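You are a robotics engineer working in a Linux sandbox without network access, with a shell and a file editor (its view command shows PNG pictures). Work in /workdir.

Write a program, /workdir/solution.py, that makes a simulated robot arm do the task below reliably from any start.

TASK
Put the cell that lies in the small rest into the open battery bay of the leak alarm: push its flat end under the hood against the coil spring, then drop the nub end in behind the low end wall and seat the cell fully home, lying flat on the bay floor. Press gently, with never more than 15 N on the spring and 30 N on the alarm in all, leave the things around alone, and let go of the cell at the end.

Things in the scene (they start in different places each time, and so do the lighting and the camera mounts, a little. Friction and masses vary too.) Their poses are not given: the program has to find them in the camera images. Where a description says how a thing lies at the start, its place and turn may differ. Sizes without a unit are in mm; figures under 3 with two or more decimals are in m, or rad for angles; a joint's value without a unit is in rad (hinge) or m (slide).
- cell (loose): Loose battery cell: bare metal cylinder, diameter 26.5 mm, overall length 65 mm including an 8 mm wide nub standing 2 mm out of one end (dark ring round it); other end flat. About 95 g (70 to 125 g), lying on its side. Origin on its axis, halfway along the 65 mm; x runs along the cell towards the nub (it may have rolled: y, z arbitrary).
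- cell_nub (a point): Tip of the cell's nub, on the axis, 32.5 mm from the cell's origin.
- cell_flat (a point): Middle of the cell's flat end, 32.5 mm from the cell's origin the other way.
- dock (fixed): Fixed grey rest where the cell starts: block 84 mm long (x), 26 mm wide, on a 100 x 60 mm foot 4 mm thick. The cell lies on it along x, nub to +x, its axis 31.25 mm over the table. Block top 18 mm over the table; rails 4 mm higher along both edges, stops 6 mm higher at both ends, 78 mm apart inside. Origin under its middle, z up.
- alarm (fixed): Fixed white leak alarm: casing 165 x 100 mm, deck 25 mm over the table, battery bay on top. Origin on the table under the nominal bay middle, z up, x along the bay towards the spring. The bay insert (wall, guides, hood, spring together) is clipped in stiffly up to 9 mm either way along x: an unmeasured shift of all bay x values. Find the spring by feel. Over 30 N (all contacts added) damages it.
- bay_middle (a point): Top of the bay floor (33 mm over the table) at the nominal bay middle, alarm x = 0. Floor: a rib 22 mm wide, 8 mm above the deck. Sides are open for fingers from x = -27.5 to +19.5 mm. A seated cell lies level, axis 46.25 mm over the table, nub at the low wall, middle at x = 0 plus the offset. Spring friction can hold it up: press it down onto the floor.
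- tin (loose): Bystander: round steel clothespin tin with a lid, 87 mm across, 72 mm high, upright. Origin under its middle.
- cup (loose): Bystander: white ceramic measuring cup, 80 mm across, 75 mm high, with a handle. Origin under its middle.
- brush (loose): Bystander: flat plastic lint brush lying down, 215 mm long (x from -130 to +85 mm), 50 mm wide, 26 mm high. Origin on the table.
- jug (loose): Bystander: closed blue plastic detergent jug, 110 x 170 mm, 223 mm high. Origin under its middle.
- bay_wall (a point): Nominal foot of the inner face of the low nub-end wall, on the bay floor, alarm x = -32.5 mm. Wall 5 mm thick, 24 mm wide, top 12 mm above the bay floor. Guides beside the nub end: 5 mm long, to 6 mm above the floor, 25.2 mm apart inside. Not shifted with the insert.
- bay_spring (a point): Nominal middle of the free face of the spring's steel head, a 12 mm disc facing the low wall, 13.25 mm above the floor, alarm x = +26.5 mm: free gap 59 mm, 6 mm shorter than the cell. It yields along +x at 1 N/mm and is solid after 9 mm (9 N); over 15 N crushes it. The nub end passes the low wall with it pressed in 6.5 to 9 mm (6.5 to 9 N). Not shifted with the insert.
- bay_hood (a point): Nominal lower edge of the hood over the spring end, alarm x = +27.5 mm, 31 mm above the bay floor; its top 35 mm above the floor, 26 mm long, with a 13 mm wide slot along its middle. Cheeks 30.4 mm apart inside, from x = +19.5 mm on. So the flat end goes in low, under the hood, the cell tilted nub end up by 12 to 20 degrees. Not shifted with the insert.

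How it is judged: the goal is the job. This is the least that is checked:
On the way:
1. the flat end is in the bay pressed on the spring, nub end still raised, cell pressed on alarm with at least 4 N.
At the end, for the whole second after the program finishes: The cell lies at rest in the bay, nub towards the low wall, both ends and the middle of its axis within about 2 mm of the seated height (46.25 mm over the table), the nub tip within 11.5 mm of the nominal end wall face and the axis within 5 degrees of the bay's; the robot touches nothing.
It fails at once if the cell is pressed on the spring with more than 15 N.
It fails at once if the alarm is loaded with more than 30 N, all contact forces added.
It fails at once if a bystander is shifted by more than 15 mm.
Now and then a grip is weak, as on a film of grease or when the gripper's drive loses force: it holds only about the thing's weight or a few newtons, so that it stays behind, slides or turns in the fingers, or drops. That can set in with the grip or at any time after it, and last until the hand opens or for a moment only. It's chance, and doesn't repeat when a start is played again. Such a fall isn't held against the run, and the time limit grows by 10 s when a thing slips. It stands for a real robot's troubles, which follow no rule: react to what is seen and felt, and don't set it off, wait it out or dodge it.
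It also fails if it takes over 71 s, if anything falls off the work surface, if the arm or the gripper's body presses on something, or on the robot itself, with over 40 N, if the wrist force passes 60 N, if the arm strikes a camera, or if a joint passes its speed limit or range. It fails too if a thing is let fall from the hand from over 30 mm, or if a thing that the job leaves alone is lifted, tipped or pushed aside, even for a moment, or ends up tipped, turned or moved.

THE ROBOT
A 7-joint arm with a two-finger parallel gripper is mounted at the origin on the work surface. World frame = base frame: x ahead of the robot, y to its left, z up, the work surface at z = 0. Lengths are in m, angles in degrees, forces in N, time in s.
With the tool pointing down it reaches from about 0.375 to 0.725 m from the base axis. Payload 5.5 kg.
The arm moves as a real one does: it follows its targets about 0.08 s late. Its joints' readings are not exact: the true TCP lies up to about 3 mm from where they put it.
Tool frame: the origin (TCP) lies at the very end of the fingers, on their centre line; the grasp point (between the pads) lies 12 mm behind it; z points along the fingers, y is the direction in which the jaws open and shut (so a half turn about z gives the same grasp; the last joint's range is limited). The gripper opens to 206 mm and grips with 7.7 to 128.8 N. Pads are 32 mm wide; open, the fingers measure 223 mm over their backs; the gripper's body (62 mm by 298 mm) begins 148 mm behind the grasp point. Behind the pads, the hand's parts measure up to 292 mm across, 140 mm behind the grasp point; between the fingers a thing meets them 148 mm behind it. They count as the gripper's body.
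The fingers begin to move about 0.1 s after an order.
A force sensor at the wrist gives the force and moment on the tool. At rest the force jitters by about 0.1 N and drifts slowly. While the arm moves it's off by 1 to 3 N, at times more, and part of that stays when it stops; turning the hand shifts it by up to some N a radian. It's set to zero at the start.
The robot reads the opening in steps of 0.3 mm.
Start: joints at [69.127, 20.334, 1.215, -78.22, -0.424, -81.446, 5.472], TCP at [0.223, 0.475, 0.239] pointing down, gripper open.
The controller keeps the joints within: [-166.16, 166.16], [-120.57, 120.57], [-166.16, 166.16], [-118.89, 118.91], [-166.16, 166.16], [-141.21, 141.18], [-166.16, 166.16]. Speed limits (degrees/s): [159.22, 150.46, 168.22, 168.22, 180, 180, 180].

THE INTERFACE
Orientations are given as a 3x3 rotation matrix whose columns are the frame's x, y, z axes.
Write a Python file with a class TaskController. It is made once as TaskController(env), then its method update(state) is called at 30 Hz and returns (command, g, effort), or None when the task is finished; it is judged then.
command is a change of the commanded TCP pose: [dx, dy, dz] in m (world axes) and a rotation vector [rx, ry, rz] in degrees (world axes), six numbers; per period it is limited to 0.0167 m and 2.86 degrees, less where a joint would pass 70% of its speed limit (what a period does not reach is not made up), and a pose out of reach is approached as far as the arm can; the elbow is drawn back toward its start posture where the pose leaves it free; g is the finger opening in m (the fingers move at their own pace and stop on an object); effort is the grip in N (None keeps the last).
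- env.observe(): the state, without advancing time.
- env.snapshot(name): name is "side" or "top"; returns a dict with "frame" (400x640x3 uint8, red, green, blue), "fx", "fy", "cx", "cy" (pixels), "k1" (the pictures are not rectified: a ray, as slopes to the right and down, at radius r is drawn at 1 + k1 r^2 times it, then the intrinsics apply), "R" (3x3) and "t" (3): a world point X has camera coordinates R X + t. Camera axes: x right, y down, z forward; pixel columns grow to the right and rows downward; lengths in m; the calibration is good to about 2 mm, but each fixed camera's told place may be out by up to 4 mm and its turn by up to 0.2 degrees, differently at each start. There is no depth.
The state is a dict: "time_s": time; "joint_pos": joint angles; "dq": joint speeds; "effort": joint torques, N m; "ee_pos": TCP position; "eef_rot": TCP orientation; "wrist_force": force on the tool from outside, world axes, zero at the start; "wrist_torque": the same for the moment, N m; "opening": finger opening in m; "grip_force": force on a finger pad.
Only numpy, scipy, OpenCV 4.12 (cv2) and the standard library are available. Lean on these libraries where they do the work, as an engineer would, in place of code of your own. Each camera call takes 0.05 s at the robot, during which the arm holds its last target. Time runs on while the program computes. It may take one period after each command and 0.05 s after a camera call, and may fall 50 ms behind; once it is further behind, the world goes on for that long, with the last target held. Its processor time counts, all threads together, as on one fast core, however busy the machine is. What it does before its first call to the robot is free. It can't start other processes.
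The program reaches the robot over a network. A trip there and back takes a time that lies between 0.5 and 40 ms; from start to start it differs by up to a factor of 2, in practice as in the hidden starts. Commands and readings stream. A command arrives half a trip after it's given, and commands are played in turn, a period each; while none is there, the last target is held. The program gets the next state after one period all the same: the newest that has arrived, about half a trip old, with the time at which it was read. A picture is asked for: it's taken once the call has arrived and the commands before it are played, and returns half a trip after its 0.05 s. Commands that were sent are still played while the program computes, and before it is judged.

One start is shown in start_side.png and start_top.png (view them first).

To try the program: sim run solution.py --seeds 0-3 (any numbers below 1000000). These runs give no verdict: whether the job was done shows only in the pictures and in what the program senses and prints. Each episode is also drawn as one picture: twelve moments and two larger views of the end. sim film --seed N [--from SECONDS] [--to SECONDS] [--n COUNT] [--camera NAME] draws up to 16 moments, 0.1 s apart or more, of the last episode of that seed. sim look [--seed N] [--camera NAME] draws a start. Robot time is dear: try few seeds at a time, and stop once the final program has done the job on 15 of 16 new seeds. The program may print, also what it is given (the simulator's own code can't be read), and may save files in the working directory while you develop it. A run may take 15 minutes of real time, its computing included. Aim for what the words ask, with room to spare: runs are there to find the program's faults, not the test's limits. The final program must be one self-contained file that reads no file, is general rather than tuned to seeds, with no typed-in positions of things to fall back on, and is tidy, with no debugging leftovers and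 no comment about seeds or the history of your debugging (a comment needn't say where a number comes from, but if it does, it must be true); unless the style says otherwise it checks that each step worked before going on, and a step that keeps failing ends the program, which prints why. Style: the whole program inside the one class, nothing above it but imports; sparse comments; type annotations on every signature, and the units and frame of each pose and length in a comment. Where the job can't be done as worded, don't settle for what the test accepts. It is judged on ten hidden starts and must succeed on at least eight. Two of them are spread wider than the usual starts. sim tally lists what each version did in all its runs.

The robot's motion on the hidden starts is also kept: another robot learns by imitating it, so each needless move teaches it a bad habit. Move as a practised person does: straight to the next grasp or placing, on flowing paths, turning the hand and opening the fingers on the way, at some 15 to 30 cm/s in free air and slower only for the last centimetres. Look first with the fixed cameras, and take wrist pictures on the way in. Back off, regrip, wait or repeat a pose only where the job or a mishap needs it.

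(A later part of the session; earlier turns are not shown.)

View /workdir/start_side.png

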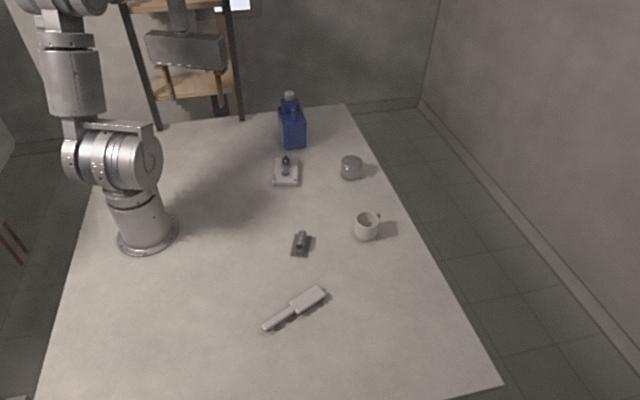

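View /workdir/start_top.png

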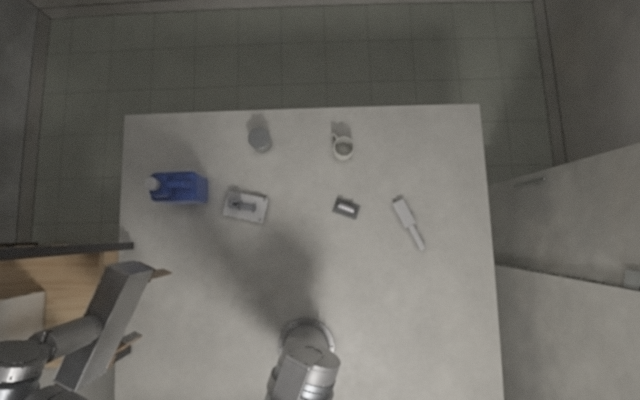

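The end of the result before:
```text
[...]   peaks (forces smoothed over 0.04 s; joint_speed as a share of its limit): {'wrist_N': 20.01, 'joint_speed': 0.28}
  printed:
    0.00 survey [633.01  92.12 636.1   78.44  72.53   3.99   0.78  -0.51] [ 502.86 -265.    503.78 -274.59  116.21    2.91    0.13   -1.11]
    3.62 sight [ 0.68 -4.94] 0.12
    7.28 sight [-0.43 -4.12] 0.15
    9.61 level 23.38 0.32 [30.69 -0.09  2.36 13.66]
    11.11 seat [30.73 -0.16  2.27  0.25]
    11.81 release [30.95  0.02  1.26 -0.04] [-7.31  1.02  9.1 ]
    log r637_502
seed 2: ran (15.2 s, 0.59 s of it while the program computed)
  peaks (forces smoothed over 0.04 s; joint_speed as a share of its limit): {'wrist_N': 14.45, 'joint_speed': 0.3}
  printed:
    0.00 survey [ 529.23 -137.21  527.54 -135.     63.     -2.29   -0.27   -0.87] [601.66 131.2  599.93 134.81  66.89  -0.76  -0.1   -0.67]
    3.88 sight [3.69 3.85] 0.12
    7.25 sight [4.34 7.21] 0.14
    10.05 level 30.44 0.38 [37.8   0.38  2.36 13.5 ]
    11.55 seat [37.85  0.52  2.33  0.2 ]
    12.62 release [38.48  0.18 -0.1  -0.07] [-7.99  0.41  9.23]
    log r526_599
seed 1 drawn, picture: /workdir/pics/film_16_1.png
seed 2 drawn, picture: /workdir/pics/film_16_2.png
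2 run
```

```bash
cd /workdir; cat > dev/show.py <<'E'
import sys,pickle,numpy as np,cv2
from plot import plot
from scipy.spatial.transform import Rotation as Rot
o=[]
for n in sys.argv[2:]:
    d=pickle.load(open(f'logs/{n}.pkl','rb')); L=d['log']; tags=[l['tag'] for l in L]
    i=tags.index(sys.argv[1]); L=L[max(i-3,0):]; g=lambda k:np.array([l[k] for l in L]); B=d['bay_rot']
    P=g('place'); F=(g('wrist_force')-g('zero'))@B
    ref=g('pos'); ref=.7*np.vstack([ref[:1]]*3+[ref[:-3]])+.3*np.vstack([ref[:1]]*4+[ref[:-4]])
    o.append(plot(g('time_s'),[(n+' F',F),('err',np.clip((g('ee_pos')-ref)@B*1e3,-3,3)),('x-30,y,gap,tilt/3',np.clip(np.c_[P[:,0]-30,P[:,1],P[:,2],P[:,3]/3],-10,10)),('open grip',np.c_[g('opening')*1e3,g('grip_force')])][:4 if len(sys.argv)<4 else 3],[l['tag'] for l in L],H=260))
cv2.imwrite('pics/plot.png',np.vstack(o))
E
cat > dev/ends.py <<'E'
import sys
from vis import *
r=[]
for n in sys.argv[1:]:
    d=pickle.load(open(f'logs/{n}.pkl','rb')); c=d['end'][1]
    u=np.round(project(c,d['bay']+[0,0,.01]))+.5
    im=cv2.resize(cv2.getRectSubPix(c['frame'],(50,50),tuple(u)),(400,400),interpolation=cv2.INTER_CUBIC); cv2.putText(im,n,(5,15),0,.5,(255,255,0)); r.append(im)
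while len(r)%4: r.append(r[0]*0)
cv2.imwrite('pics/ends.png',np.vstack([np.hstack(r[i:i+4]) for i in range(0,len(r),4)])[...,::-1])
E
python3 dev/show.py down r637_502 r526_599; python3 dev/ends.py r637_502 r526_599
```

View /workdir/pics/plot.png

View /workdir/pics/ends.png

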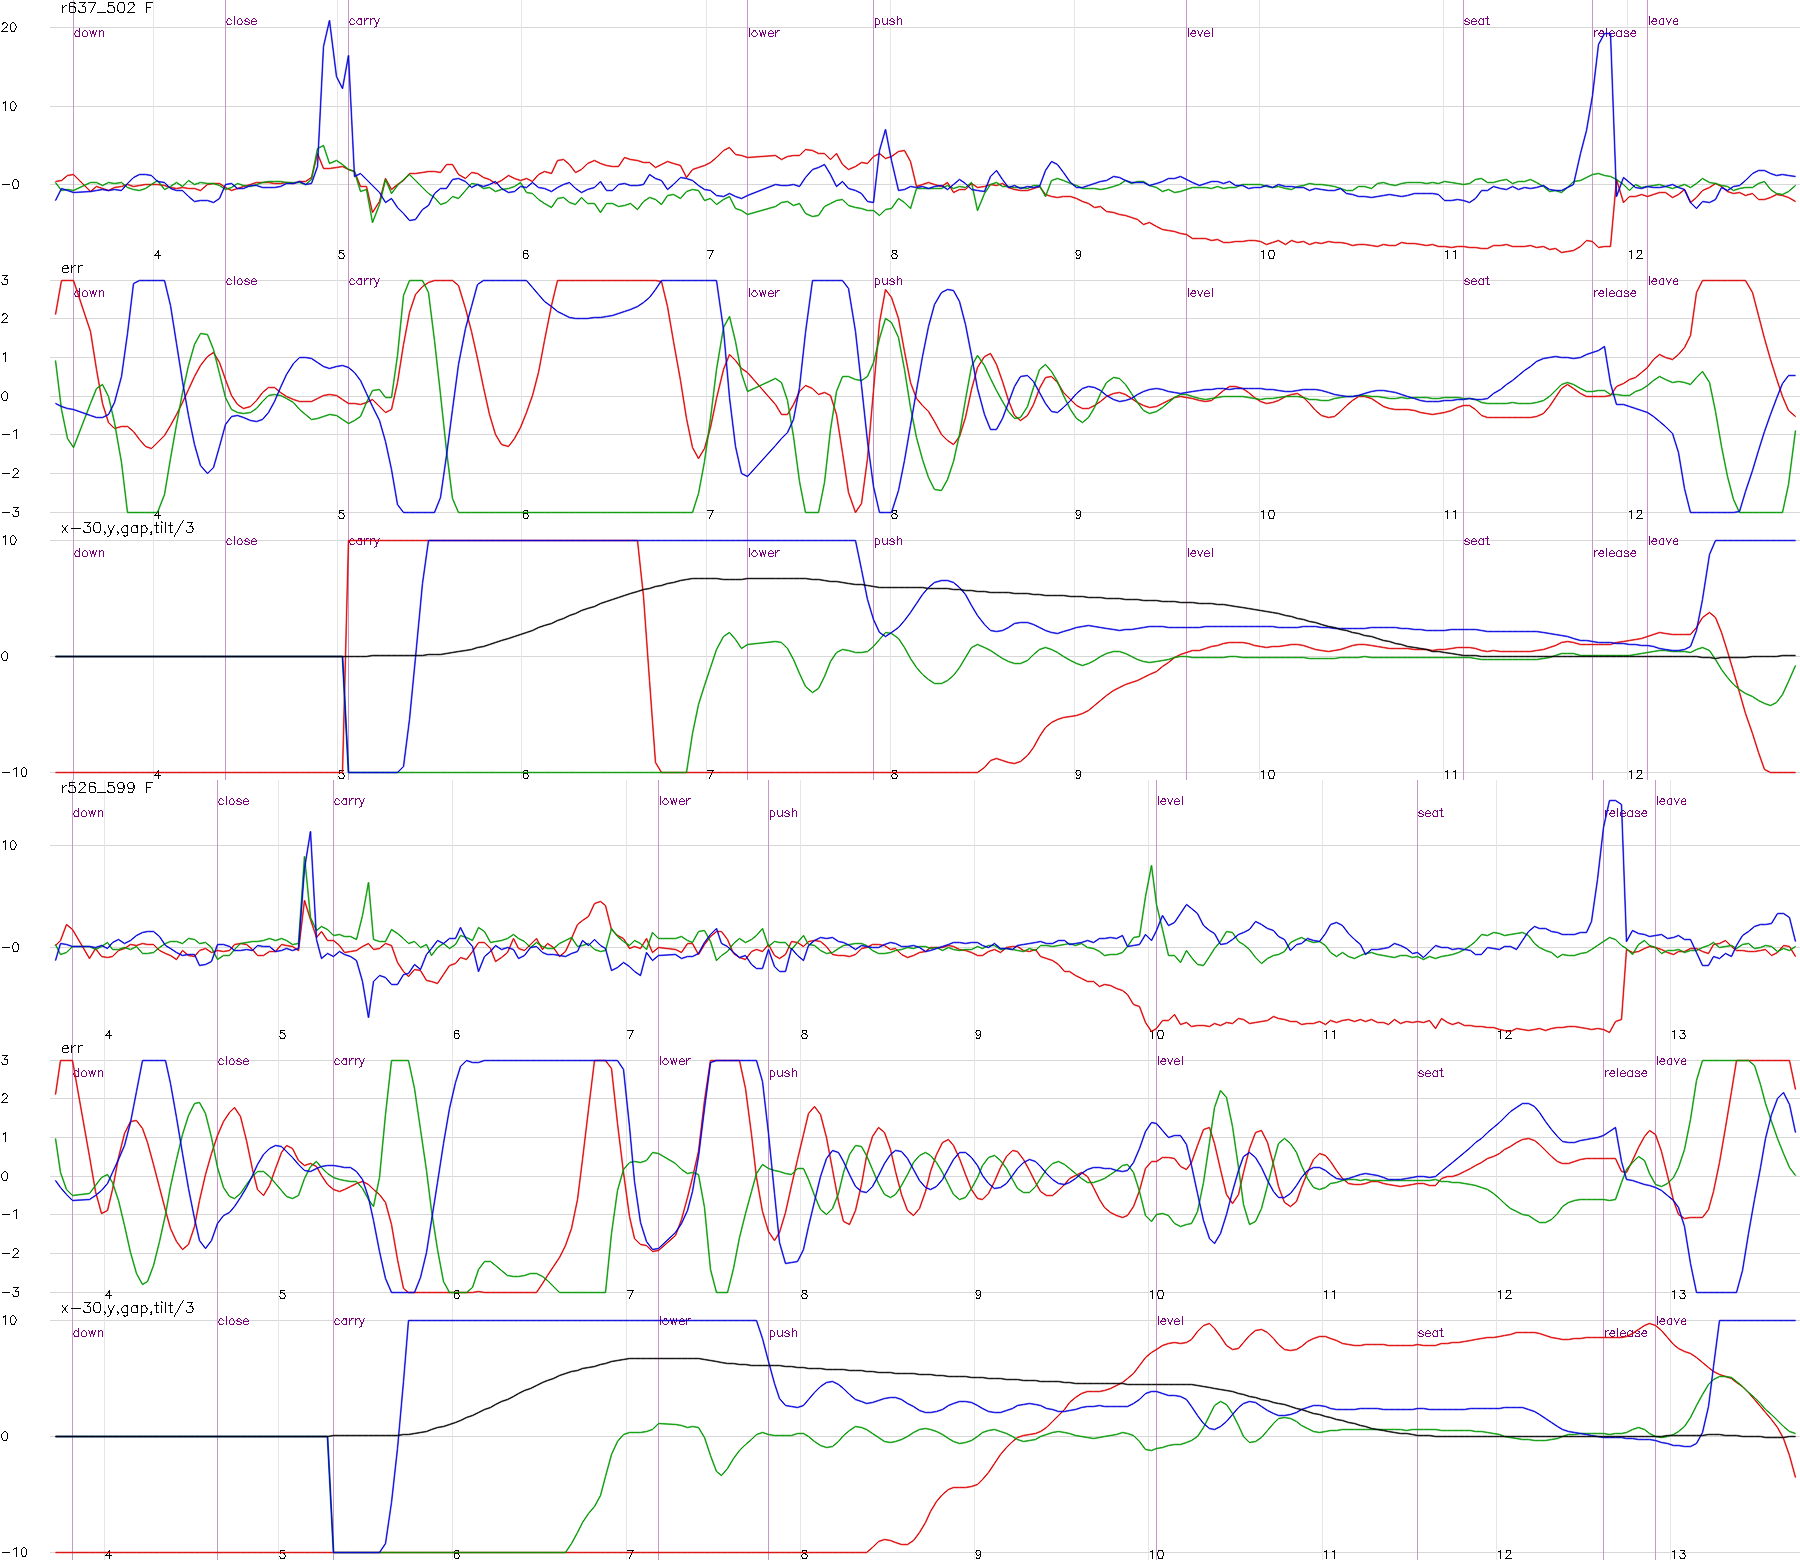

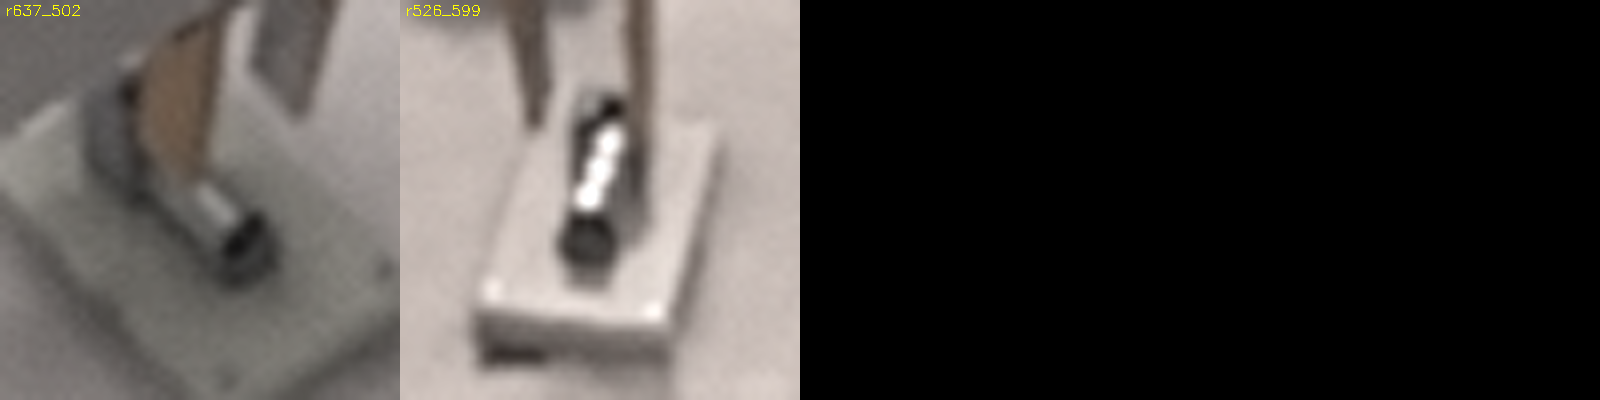

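```bash
cd /workdir; cat > dev/arx.py <<'E'
import pickle,numpy as np
from scipy import signal
from scipy.optimize import least_squares
np.set_printoptions(precision=3,suppress=True,linewidth=200)
# output-error fit on a 120 Hz grid
for f in('p632','p529'):
  log,_,_=pickle.load(open(f'logs/{f}.pkl','rb')); log=log[1:]
  m=np.array([l[1]['ee_pos'] for l in log]); c=np.array([l[2] for l in log]); t=np.array([l[1]['time_s'] for l in log])
  tc=t.copy(); gap=np.flatnonzero(np.diff(t)>.05); 
  for g in gap: tc[g]=t[g+1]-1/30
  T=np.arange(t[0],t[-1],1/120)
  for ax in range(3):
    def sim(p):
        d,w,z,ki,ff=p
        u=np.interp(T-d,tc,c[:,ax])-c[0,ax]
        b,a=signal.bilinear([ff*2*z*w,w*w,w*w*ki],[1,2*z*w,w*w,w*w*ki],120)
        return (np.interp(t,T,signal.lfilter(b,a,u))+c[0,ax]-m[:,ax])*1e3
    r=least_squares(sim,[.1,17,.7,2,.8],bounds=([0,3,0,0,0],[.2,80,3,20,1.5]),x_scale=[.01,1,.1,1,.1]); print(f,ax,r.x,r.fun.std())
E
python3 dev/arx.py
```

```text
p632 0 [ 0.113 11.129  0.663  6.607  1.046] 1.4463197740502591
p632 1 [ 0.107 34.652  2.801  1.885  0.949] 2.2941720976439157
p632 2 [ 0.118 19.79   0.533  3.392  0.595] 1.478475016933099
p529 0 [ 0.12  12.072  1.09   3.751  1.06 ] 1.5944288394043078
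p529 1 [ 0.105 14.589  2.996  5.636  0.91 ] 1.3222026453015108
p529 2 [ 0.129 24.171  1.435 19.997  0.652] 1.138016444997265
```

```bash
cd /workdir; python3 - <<'E'
s=open('solution.py').read()
s=s.replace("+ 0.15 * error","+ 0.06 * error").replace("self.trim + 0.6 * error","self.trim + 0.35 * error")
i=s.index("    def close(");j=s.index("    def carry")
s=s[:i]+'''    def close(self) -> Generator:
        """Shut the fingers softly, giving way to whatever the cell rests on."""
        self.effort, firm = self.SOFT, 0
        for step in range(60):
            if step <= 5:
                self.tare()
            self.opening = max(0.018, self.opening - (0.002 if self.opening > 0.033 else 0.001))
            self.pos = self.pos + np.clip([self.beyond(f, 0.8) * 4e-5 for f in self.felt(np.eye(3), 1)], -3e-4, 3e-4)
            firm += self.state["grip_force"] > 2 and self.state["opening"] < 0.028
            if firm > 1:
                self.effort = self.GRIP
            if firm > 4 or self.state["opening"] < 0.021:
                break
            yield

'''+s[j:]
s=s.replace("    GRIP = 40.0  # N","    GRIP, SOFT = 35.0, 8.0  # N")
s=s.replace("[-4, 0, 36, 20.0]","[-4, 0, 36, 21.0]")
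i=s.index("        place = np.array([13, 0, 5.0");j=s.index('        self.note("push")')
s=s[:i]+'''        self.note("lower")
        start, end = self.place_of(self.pos, self.rot), np.array([14, 0, 3.5, 18.0])
        path = BPoly.from_derivatives([0, 1.1], [[start, np.zeros(4), np.zeros(4)], [end, [12, 0, -3, -2.4], np.zeros(4)]])
        for place in path(np.arange(1, 34) * self.PERIOD):
            self.pos, self.rot = self.hand_in_bay(place)
            yield
'''+s[j:]
s=s.replace("import BSpline","import BPoly, BSpline").replace("(0.12 if step < 22 else 0)","(0.1 if step < 12 else 0)").replace("max(13.5, place[3] - 0.085)","max(12.0, place[3] - 0.08)")
s=s.replace('''        """Inverse of hand_in_bay for the measured TCP pose."""
        rot = self.state["eef_rot"]
''','''        return self.place_of(self.state["ee_pos"], self.state["eef_rot"])

    def place_of(self, pos: np.ndarray, rot: np.ndarray) -> np.ndarray:
        """Inverse of hand_in_bay."""
''').replace('(self.state["ee_pos"] + rot @ self.held_pos','(pos + rot @ self.held_pos')
s=s.replace('''            rate = min(rate + 0.02''','''            place[2] -= 0.04 * (place[3] < 4)
            rate = min(rate + 0.02''')
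s=s.replace('''        for step in range(90):
            force = self.felt(self.bay_rot)
            if force[2] > 7:
                break
''','''        self.effort, pressed = self.SOFT, 0
        for step in range(90):
            force = self.felt(self.bay_rot)
            pressed += force[2] > 4
            if pressed > 9 or force[2] > 14:
                break
''').replace("place[2] -= 0.12","place[2] -= 0.08")
open('solution.py','w').write(s)
E
sim run dev/wrap.py --seeds 3-6 | tee logs/last.txt; N=$(grep -o 'r[0-9]*_[0-9]*' logs/last.txt); python3 dev/show.py down $(echo $N|cut -d' ' -f1-2); cp pics/plot.png pics/plot1.png; python3 dev/show.py down $(echo $N|cut -d' ' -f3-4)
```

View /workdir/pics/plot1.png

View /workdir/pics/plot.png

```text
seed 3: ran (15.62 s, 0.81 s of it while the program computed)
  peaks (forces smoothed over 0.04 s; joint_speed as a share of its limit): {'wrist_N': 15.06, 'joint_speed': 0.31}
  printed:
    0.00 survey [521.61  87.93 521.27  82.01  71.05   2.6   -0.58  -0.66] [ 544.37 -232.64  544.23 -233.65   94.28   -2.56   -0.56   -0.75]
    3.35 sight [ 1.72 -4.35] 0.09
    7.01 sight [ 0.46 -1.45] 0.15
    10.02 level 24.77 0.19 [32.24  0.    2.3  13.68]
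    11.52 seat [31.65 -0.24  2.    0.27]
    13.05 release [32.35 -0.44 -0.15 -0.06] [-7.31  3.14 14.23]
    log r522_544
seed 4: ran (16.49 s, 0.65 s of it while the program computed)
  peaks (forces smoothed over 0.04 s; joint_speed as a share of its limit): {'wrist_N': 16.65, 'joint_speed': 0.3}
  printed:
    0.00 survey [ 645.43 -173.1   646.86 -174.89   76.94   -0.68    0.94   -0.02] [575.37  93.34 573.19  91.89  65.7    6.49   0.92   0.23]
    4.25 sight [-2.85  0.24] 0.15
    7.74 sight [-1.62  2.83] 0.34
    10.68 level 26.11 0.2 [33.5   0.    2.34 13.6 ]
    12.18 seat [33.21 -0.    1.88  0.23]
    13.97 release [34.   -0.58 -0.49 -0.14] [-8.08  1.48 14.67]
    log r646_575
seed 5: ran (17.31 s, 0.79 s of it while the program computed)
  peaks (forces smoothed over 0.04 s; joint_speed as a share of its limit): {'wrist_N': 15.24, 'joint_speed': 0.2}
  printed:
    0.00 survey [526.49 258.24 525.14 256.91  58.44  -5.     0.23  -0.71] [ 422.25 -281.37  423.33 -282.62   77.8     4.83    0.15   -0.81]
    3.08 sight [1.78 5.86] 0.2
    7.34 sight [-0.12  3.36] 0.21
    10.26 level 24.48 0.21 [31.98 -0.    0.75 13.76]
    11.79 seat [30.82 -0.24  0.22  0.24]
    14.79 release [32.37 -0.2  -6.34 -0.05] [-2.68  0.28  0.66]
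    log r522_424
seed 6: ran (16.82 s, 0.64 s of it while the program computed)
  peaks (forces smoothed over 0.04 s; joint_speed as a share of its limit): {'wrist_N': 15.33, 'joint_speed': 0.38}
  printed:
    0.00 survey [ 554.45 -196.07  558.   -194.45   90.6     3.77    0.82   -0.21] [431.9  233.89 437.46 234.61  81.82   6.9    0.97   0.03]
    4.18 sight [1.05 0.86] 0.19
    8.04 sight [4.41 2.51] 0.16
    11.41 level 31.02 0.22 [38.44  0.    2.3  12.56]
    12.84 seat [37.02 -0.9   1.88  0.18]
    14.31 release [37.31 -0.07 -0.67 -0.03] [-7.08  2.87 14.75]
    log r557_438
seed 3 drawn, picture: /workdir/pics/film_20_3.png
seed 4 drawn, picture: /workdir/pics/film_20_4.png
seed 5 drawn, picture: /workdir/pics/film_20_5.png
seed 6 drawn, picture: /workdir/pics/film_20_6.png
4 run
```

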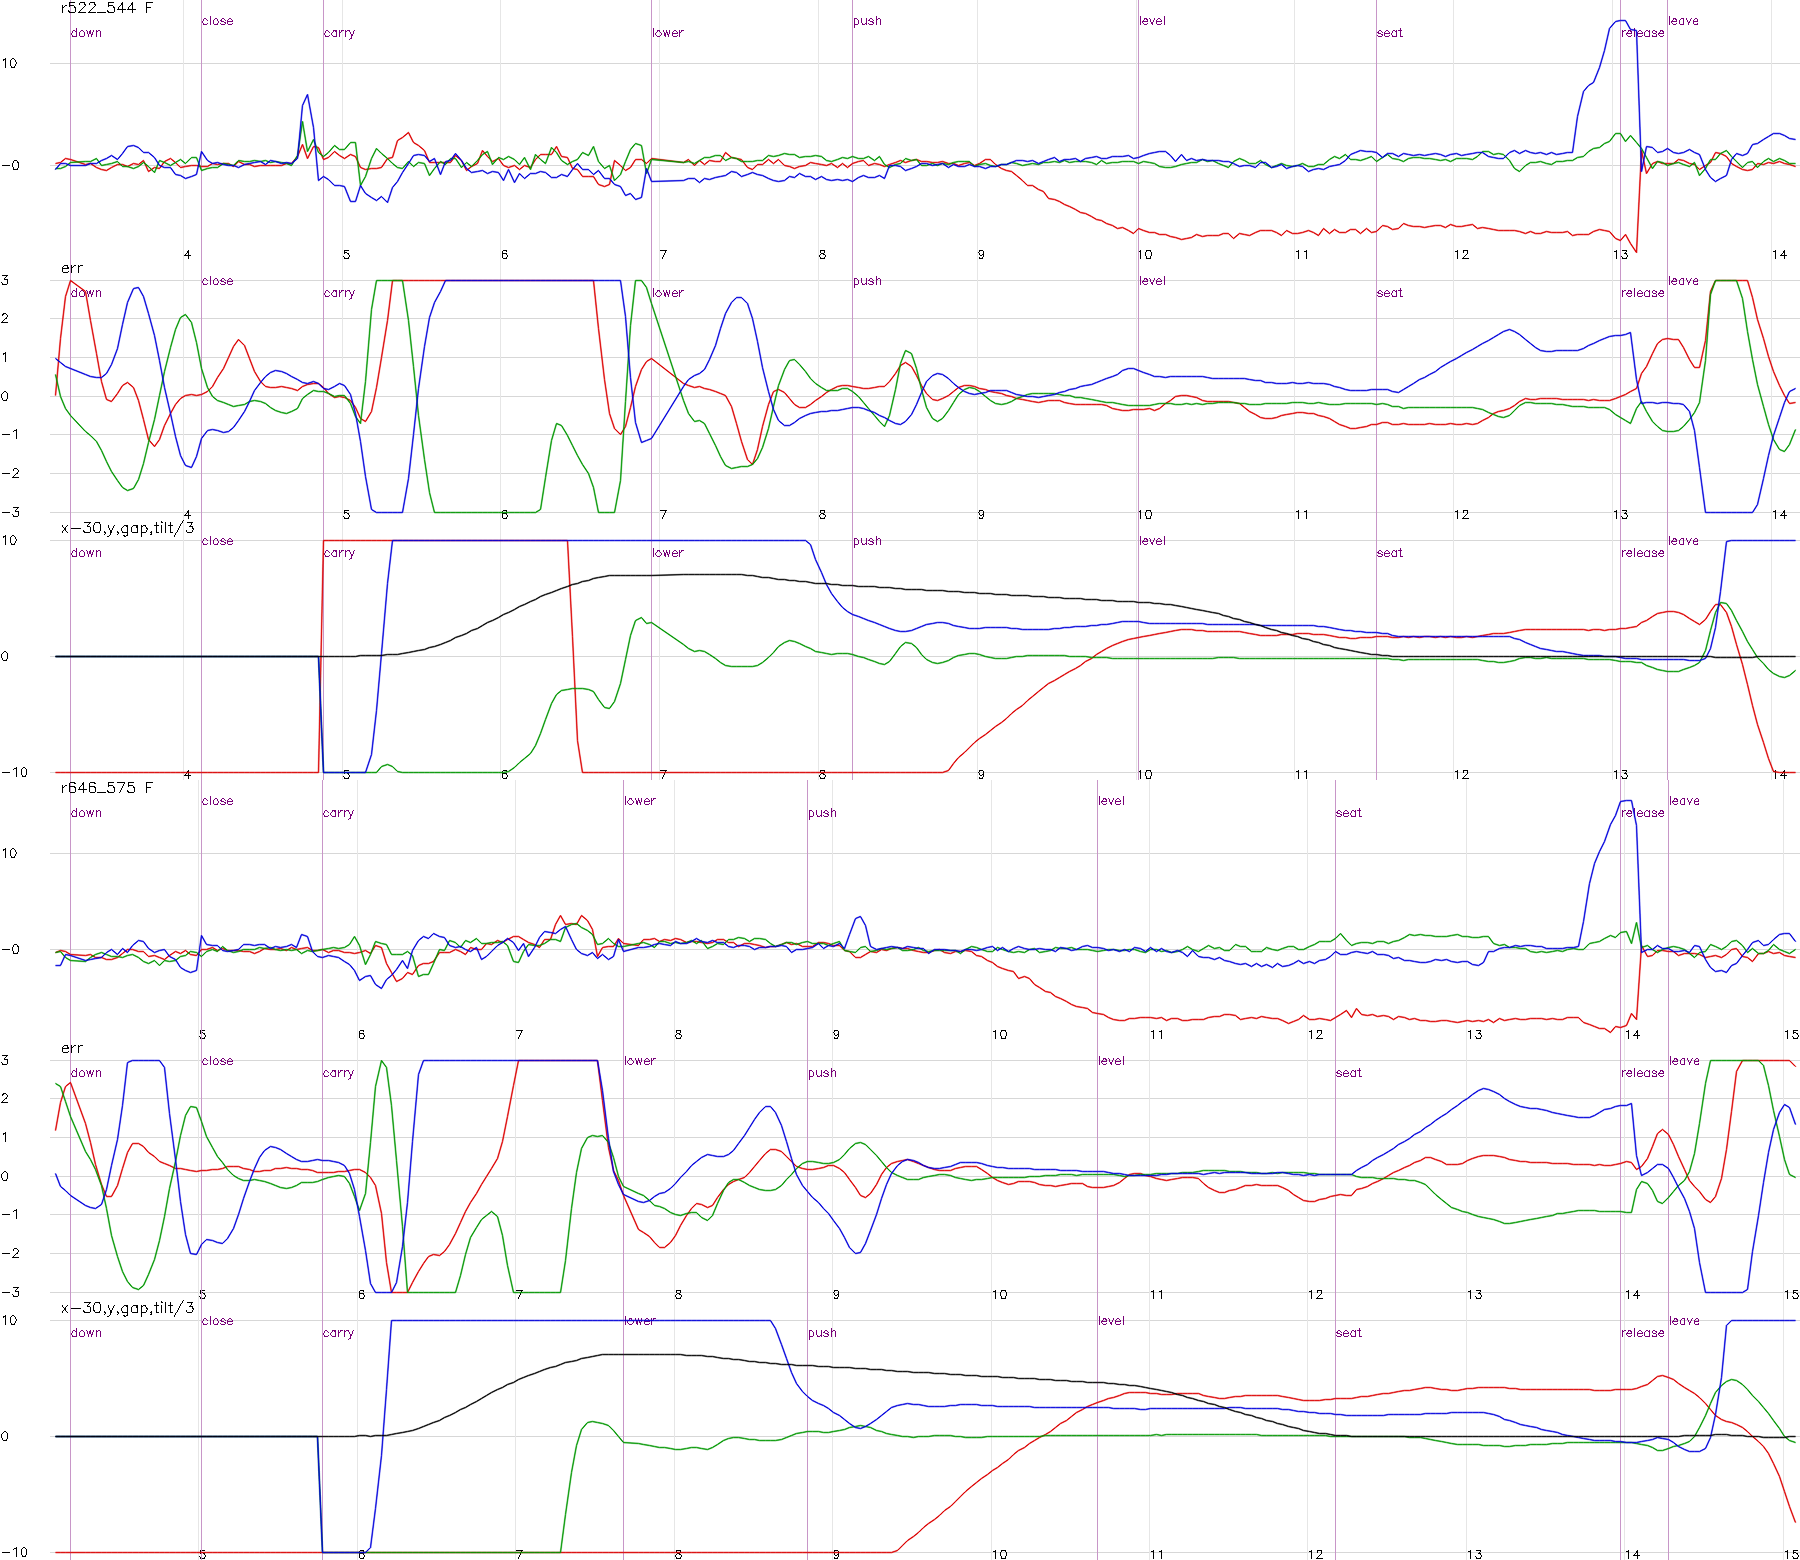

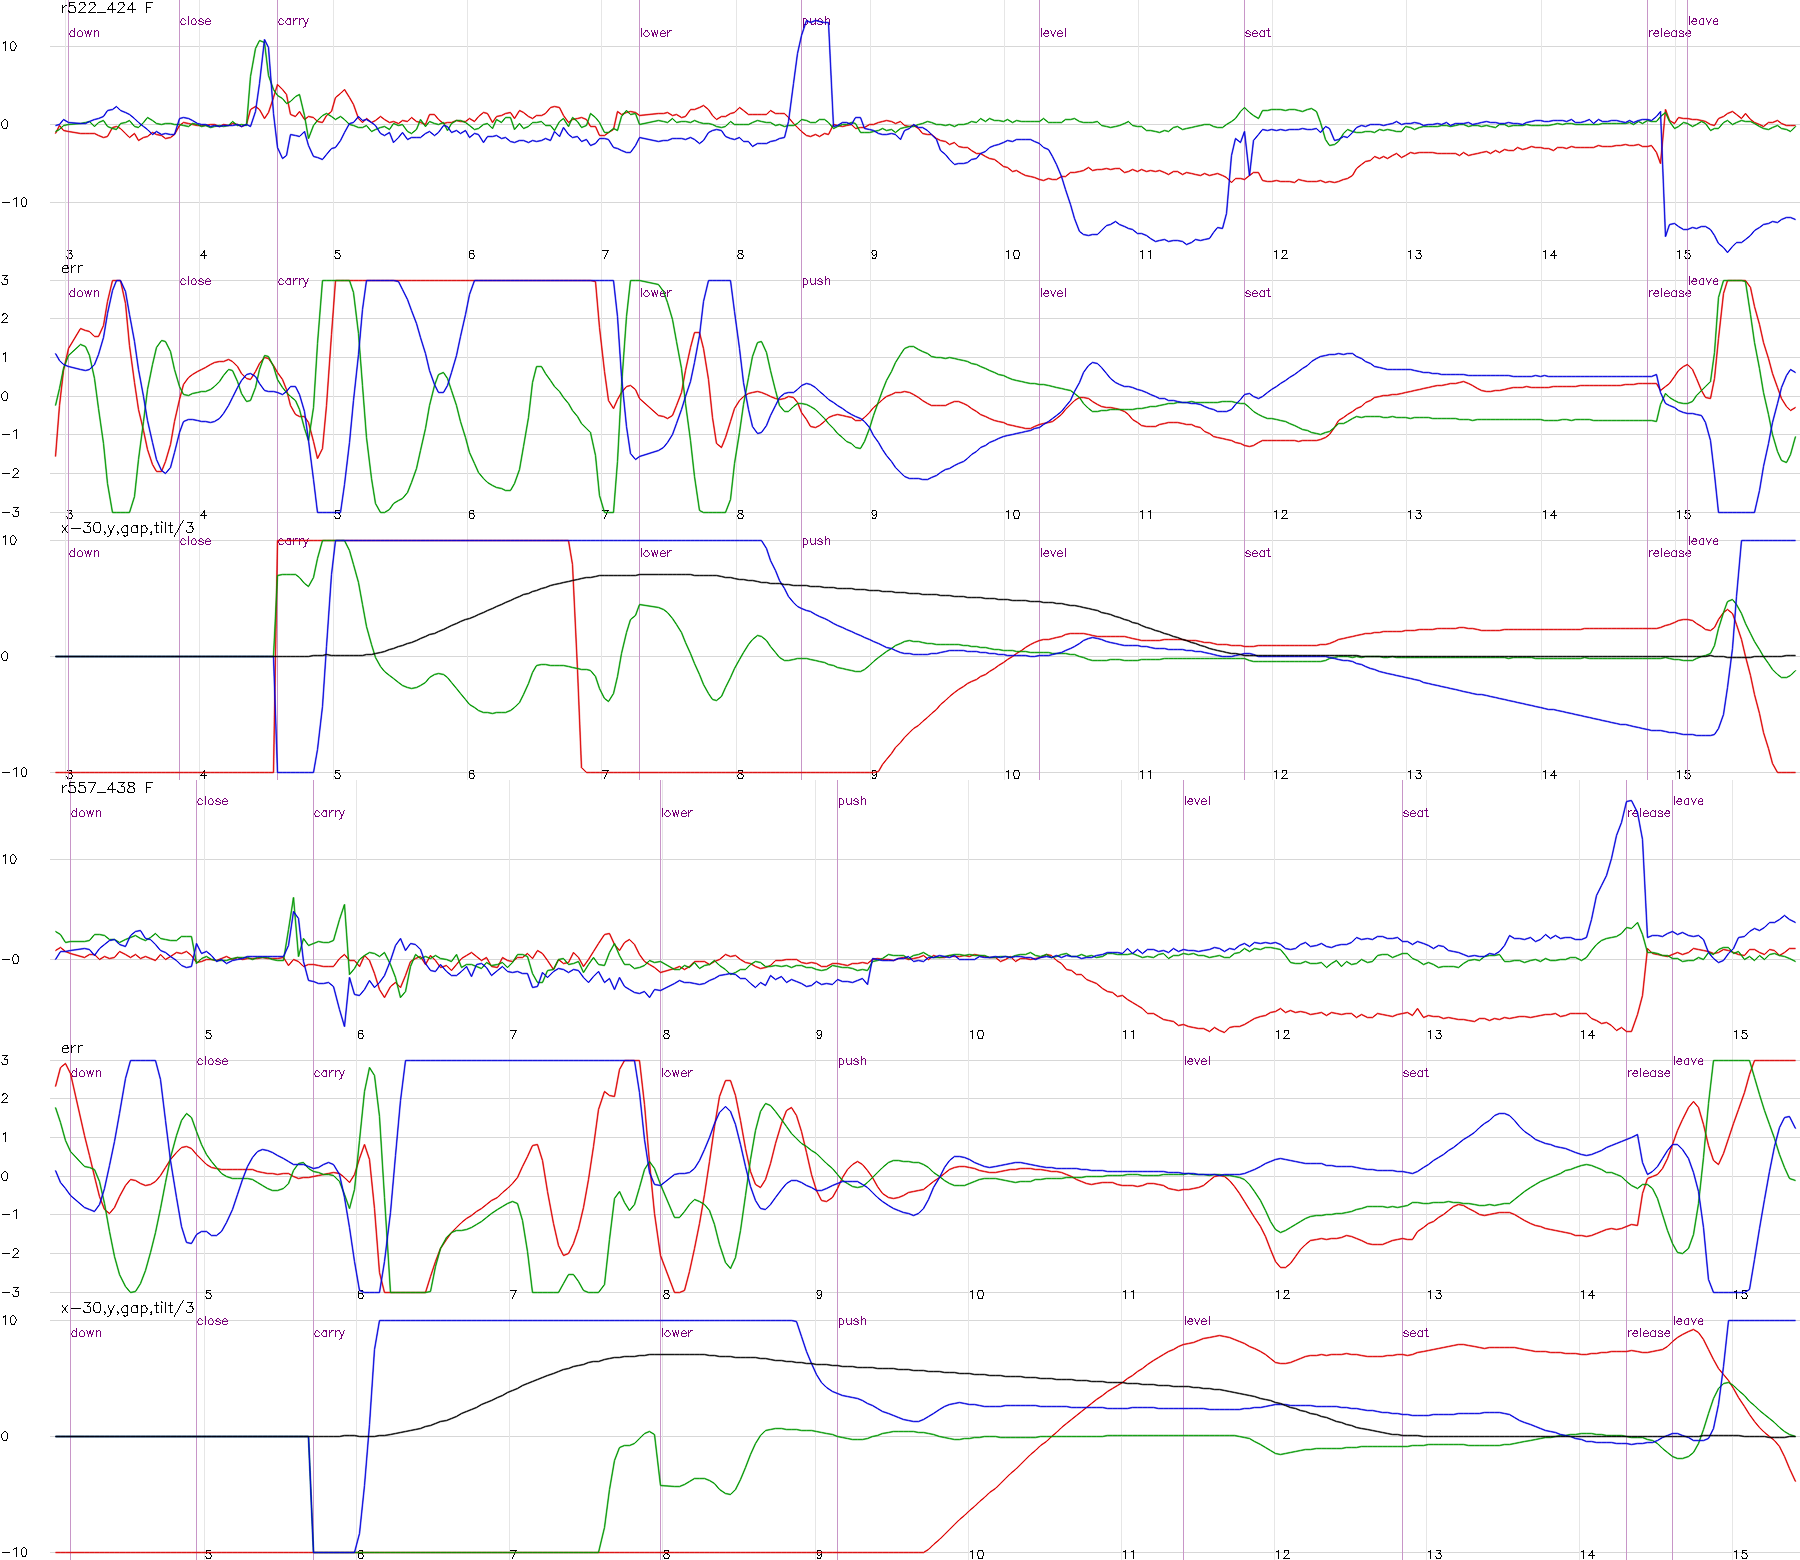

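```bash
cd /workdir; cat > dev/sn.py <<'E'
import sys; sys.path.insert(0,'/workdir')
import solution
from vis import *
T=solution.TaskController(None); rows=[]
for n in sys.argv[1:]:
    d=pickle.load(open(f'logs/{n}.pkl','rb')); r=[]
    for c,R,p,o,h in d['snaps'][:2]:
        u=np.round(project(c,p+[0,0,.03]))+.5
        r.append(cv2.resize(cv2.getRectSubPix(c['frame'],(60,60),tuple(u)),(330,330),interpolation=cv2.INTER_CUBIC))
    c=d['end'][1]; u=np.round(project(c,d['bay']+[0,0,.01]))+.5
    r.append(cv2.resize(cv2.getRectSubPix(c['frame'],(50,50),tuple(u)),(330,330),interpolation=cv2.INTER_CUBIC)); cv2.putText(r[0],n,(5,15),0,.5,(255,255,0))
    rows.append(np.hstack(r))
if len(rows)%2: rows.append(rows[0]*0)
cv2.imwrite('pics/ends.png',np.vstack([np.hstack(rows[i:i+2]) for i in range(0,len(rows),2)])[...,::-1])
E
python3 dev/sn.py r522_544 r646_575 r522_424 r557_438 r637_502 r526_599
python3 - <<'E'
import pickle,numpy as np
np.set_printoptions(precision=2,suppress=True,linewidth=220)
d=pickle.load(open('logs/r557_438.pkl','rb'))
for l in d['log'][::4]:
    if 10.5<l['time_s']<14.5: print(round(l['time_s'],2),l['joint_pos'],l['effort'].round(0),(l['ee_pos']-l['pos'])@d['bay_rot']*1e3)
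d=pickle.load(open('logs/r522_424.pkl','rb'))
for l in d['log']:
    if 4.25<l['time_s']<5.2 or 8.3<l['time_s']<8.7: print(round(l['time_s'],2),round(l['opening']*1e3,1),round(l['grip_force'],1),(l['wrist_force']-l['zero'])@d['cell_rot'],l['wrist_torque']@d['cell_rot'],(l['ee_pos']-d['cell'])@d['cell_rot']*1e3)
E
```

View /workdir/pics/ends.png

```text
10.61 [ 36.95  28.05  -2.06 -99.56  -1.18 -54.22 -46.  ] [ -18. -103.  -19.   14.    3.    5.   -1.] [-1.25 -0.05  0.35]
10.74 [ 36.87  28.    -2.08 -99.62  -0.9  -54.01 -46.25] [ -17. -103.  -18.   14.    4.    5.   -1.] [-1.39 -0.03  0.33]
10.88 [ 36.79  27.95  -2.1  -99.7   -0.61 -53.77 -46.52] [ -17. -104.  -18.   14.    4.    6.   -1.] [-1.18 -0.    0.28]
11.01 [ 36.69  27.87  -2.12 -99.8   -0.31 -53.52 -46.82] [ -16. -103.  -17.   15.    4.    6.   -1.] [-1.25  0.03  0.27]
11.14 [ 36.59  27.8   -2.14 -99.9   -0.02 -53.27 -47.11] [ -16. -103.  -16.   16.    4.    7.   -0.] [-1.25  0.02  0.28]
11.28 [  36.49   27.73   -2.16 -100.      0.28  -53.03  -47.41] [ -16. -104.  -16.   16.    5.    7.   -0.] [-1.1   0.03  0.27]
11.41 [  36.37   27.65   -2.18 -100.13    0.58  -52.77  -47.74] [ -17. -105.  -16.   16.    5.    7.   -1.] [-0.75  0.05  0.24]
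11.54 [  36.18   27.52   -2.21 -100.35    0.94  -52.43  -48.2 ] [ -21. -110.  -15.   14.    5.    8.   -1.] [-0.3   0.04  0.36]
11.68 [  35.74   27.23   -2.22 -100.81    1.56  -51.81  -49.05] [ -22. -110.  -14.   13.    6.    8.   -0.] [-0.1   0.02  0.5 ]
11.81 [  35.     26.78   -2.22 -101.55    2.51  -50.89  -50.34] [ -22. -107.   -7.   14.    6.    8.   -1.] [-0.77 -0.1   0.71]
11.94 [  33.97   26.21   -2.22 -102.48    3.79  -49.7   -52.1 ] [ -24. -105.    8.   13.    6.    8.   -1.] [-1.73 -0.9   1.09]
12.07 [  32.64   25.56   -2.1  -103.57    5.4   -48.34  -54.32] [-19. -99.  15.  15.   6.   7.  -1.] [-2.56 -1.42  1.24]
12.21 [  31.19   24.95   -1.73 -104.66    7.13  -47.02  -56.72] [-19. -98.  12.  15.   6.   7.  -1.] [-1.97 -1.09  1.14]
12.34 [  29.64   24.41   -1.36 -105.7     8.95  -45.79  -59.26] [-19. -97.  13.  15.   6.   7.  -1.] [-1.85 -1.    1.13]
12.47 [  28.02   23.92   -0.95 -106.7    10.87  -44.64  -61.93] [-16. -94.  13.  16.   6.   6.  -1.] [-1.76 -0.94  1.11]
12.61 [  26.51   23.55   -0.54 -107.56   12.65  -43.7   -64.37] [ -9. -91.  12.  18.   6.   6.  -1.] [-1.91 -0.8   0.84]
12.74 [  25.41   23.33   -0.26 -108.14   14.    -43.06  -66.26] [ -8. -92.  11.  17.   6.   6.  -1.] [-1.82 -0.8   0.59]
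12.88 [  24.8    23.24   -0.15 -108.45   14.86  -42.71  -67.41] [  0. -90.   9.  19.   5.   6.  -0.] [-1.66 -0.76  0.33]
13.01 [  24.75   23.24   -0.15 -108.49   15.03  -42.64  -67.65] [  9. -78.  -2.  20.   6.   6.  -0.] [-1.24 -0.7   0.57]
13.14 [  24.75   23.24   -0.15 -108.49   15.09  -42.62  -67.71] [ 22. -64. -13.  22.   6.   6.  -1.] [-0.89 -0.67  0.91]
13.28 [  24.79   23.24   -0.22 -108.49   15.15  -42.6   -67.77] [ 22. -49. -15.  23.   6.   6.  -0.] [-0.83 -0.72  1.3 ]
13.41 [  24.91   23.24   -0.38 -108.49   15.23  -42.58  -67.84] [ 20. -32. -13.  25.   6.   7.  -0.] [-1.01 -0.75  1.71]
13.54 [  25.02   23.27   -0.5  -108.48   15.3   -42.54  -67.91] [ 20. -28. -14.  28.   6.   6.  -1.] [-0.95 -0.7   1.82]
13.68 [  25.11   23.38   -0.62 -108.49   15.38  -42.52  -67.99] [ 21. -33. -14.  30.   6.   6.  -1.] [-1.22 -0.3   1.3 ]
13.81 [  25.19   23.46   -0.73 -108.49   15.45  -42.49  -68.06] [ 20. -32. -14.  32.   6.   6.  -0.] [-1.38 -0.04  1.07]
13.94 [  25.28   23.52   -0.84 -108.48   15.52  -42.46  -68.13] [ 20. -31. -14.  34.   6.   6.  -0.] [-1.5   0.17  0.93]
14.07 [  25.35   23.59   -0.94 -108.47   15.6   -42.44  -68.21] [ 20. -32. -14.  34.   6.   7.  -0.] [-1.53  0.27  0.82]
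14.21 [  25.43   23.64   -1.03 -108.42   15.66  -42.44  -68.28] [ 20. -29. -14.  33.   6.   7.  -0.] [-1.36 -0.06  1.05]
14.34 [  25.51   23.67   -1.14 -108.41   15.74  -42.4   -68.34] [ 19. -29. -14.  32.   6.   7.  -0.] [ 0.05 -0.05 -0.04]
14.47 [  25.53   23.67   -1.23 -108.39   15.85  -42.39  -68.5 ] [ 18. -41. -18.  34.   4.   3.  -0.] [-0.02 -0.33  0.12]
4.28 32.8 0.0 [ 0.11 -0.    0.05] [0.   0.56 0.04] [-8.45 -0.94 -8.59]
4.32 31.5 0.0 [-0.21 -0.03 -0.16] [-0.02  0.55  0.03] [-8.52 -1.29 -8.39]
4.35 30.4 0.0 [ 0.04 -0.09  0.12] [-0.02  0.56  0.03] [-8.58 -1.55 -8.24]
4.38 29.4 3.2 [-0.16  6.51 -0.19] [1.89 0.54 0.36] [-8.61 -1.51 -8.22]
4.42 28.4 5.0 [-1.03  9.98  1.78] [2.96 0.83 0.59] [-8.53 -1.15 -8.3 ]
4.45 27.4 5.4 [-1.71 10.91  5.26] [3.21 0.92 0.63] [-8.48 -0.63 -8.48]
4.48 26.3 9.0 [-2.78 10.25 10.96] [2.8  0.75 0.52] [-8.47 -0.07 -8.65]
4.52 26.0 35.1 [-0.54  6.48  9.89] [1.88 0.17 0.36] [-8.51  0.17 -8.65]
4.55 26.0 35.0 [1.74 5.49 1.42] [ 1.65 -0.05  0.3 ] [-8.65  0.21 -8.53]
4.58 26.0 35.0 [ 3.65  5.31 -2.94] [ 1.58 -0.37  0.27] [-8.77  0.14 -8.28]
4.62 26.0 34.9 [ 3.14  4.69 -4.32] [ 1.34 -0.08  0.23] [-8.91  0.11 -8.04]
4.65 26.0 34.9 [ 2.72  3.89 -3.97] [1.13 0.04 0.2 ] [-9.09  0.09 -7.86]
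4.68 26.0 22.9 [ 0.3   3.36 -1.19] [1.   0.57 0.2 ] [-9.32  0.04 -7.75]
4.72 26.3 19.4 [-0.15  3.87 -1.37] [1.15 0.64 0.24] [-9.49 -0.08 -7.6 ]
4.75 26.3 18.6 [ 0.29  4.2  -1.51] [1.16 0.62 0.25] [-9.45 -0.34 -7.26]
4.78 26.3 18.4 [ 0.25  1.44 -0.82] [0.46 0.53 0.12] [-9.31 -0.8  -6.61]
4.82 26.3 18.2 [ 1.61 -1.27 -2.61] [-0.2   0.45 -0.  ] [-9.43 -1.16 -5.54]
4.85 26.0 34.9 [ 0.94  0.2  -4.07] [-0.08  0.6   0.01] [-10.36  -0.63  -3.88]
4.88 26.0 35.0 [ 0.2   0.72 -4.19] [-0.04  0.71  0.03] [-11.75   0.61  -1.29]
4.92 26.0 35.0 [-0.04  1.21 -4.41] [0.09 0.74 0.08] [-12.89   1.94   2.56]
4.95 26.0 35.0 [ 0.72  1.77 -3.84] [0.11 0.64 0.07] [-13.65   2.71   7.67]
4.98 26.0 35.0 [ 1.29  1.61 -3.04] [0.09 0.52 0.08] [-14.43   2.79  13.85]
5.02 26.0 35.0 [ 3.1   1.83 -2.94] [0.15 0.35 0.06] [-15.87   2.11  20.83]
5.05 26.0 35.0 [ 3.47  2.38 -1.98] [0.17 0.28 0.08] [-18.52   0.58  28.22]
5.08 26.0 35.0 [ 4.04  2.16 -0.94] [0.15 0.29 0.08] [-22.62  -1.82  35.65]
5.12 26.0 35.0 [3.35 1.21 0.18] [0.12 0.32 0.06] [-28.17  -5.02  42.76]
5.15 26.0 35.0 [2.46 0.78 0.27] [0.13 0.46 0.07] [-35.    -8.8   49.24]
5.18 26.0 35.0 [0.92 0.02 1.04] [0.07 0.46 0.05] [-42.52 -13.2   55.16]
8.32 26.0 35.0 [ 1.33  0.48 -1.68] [ 0.06 -0.27 -0.01] [-530.88 -204.71   24.29]
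8.36 26.0 35.0 [ 1.43  0.24 -1.66] [ 0.06 -0.29 -0.01] [-530.4  -204.75   23.49]
8.39 26.0 35.0 [0.92 0.26 0.46] [ 0.04 -0.19 -0.01] [-529.96 -204.61   22.78]
8.43 26.0 35.0 [ 0.23 -0.01  5.38] [-0.06  0.04 -0.02] [-529.64 -204.38   22.19]
8.46 26.0 35.0 [-0.34  0.1   9.22] [-0.09  0.2  -0.03] [-529.43 -204.24   21.82]
8.49 26.0 35.0 [-1.    0.34 11.45] [ 0.05  0.37 -0.01] [-529.29 -204.21   21.62]
8.53 26.0 35.0 [-1.46  0.1  13.39] [-0.02  0.46 -0.02] [-529.11 -204.18   21.43]
8.56 26.0 35.0 [-1.48 -0.25 13.09] [-0.1   0.45 -0.01] [-528.9  -204.16   21.24]
8.59 26.0 35.0 [-1.27 -0.05 13.46] [-0.1   0.35 -0.02] [-528.56 -204.11   21.01]
8.62 26.0 35.0 [-1.6   0.16 13.26] [ 0.01  0.42 -0.01] [-528.12 -204.08   20.78]
8.66 26.0 35.0 [-1.31  0.35 13.2 ] [-0.    0.39 -0.01] [-527.64 -204.04   20.53]
8.69 26.0 35.0 [-1.3  -0.15 13.11] [-0.01  0.39 -0.  ] [-527.15 -204.01   20.28]
```

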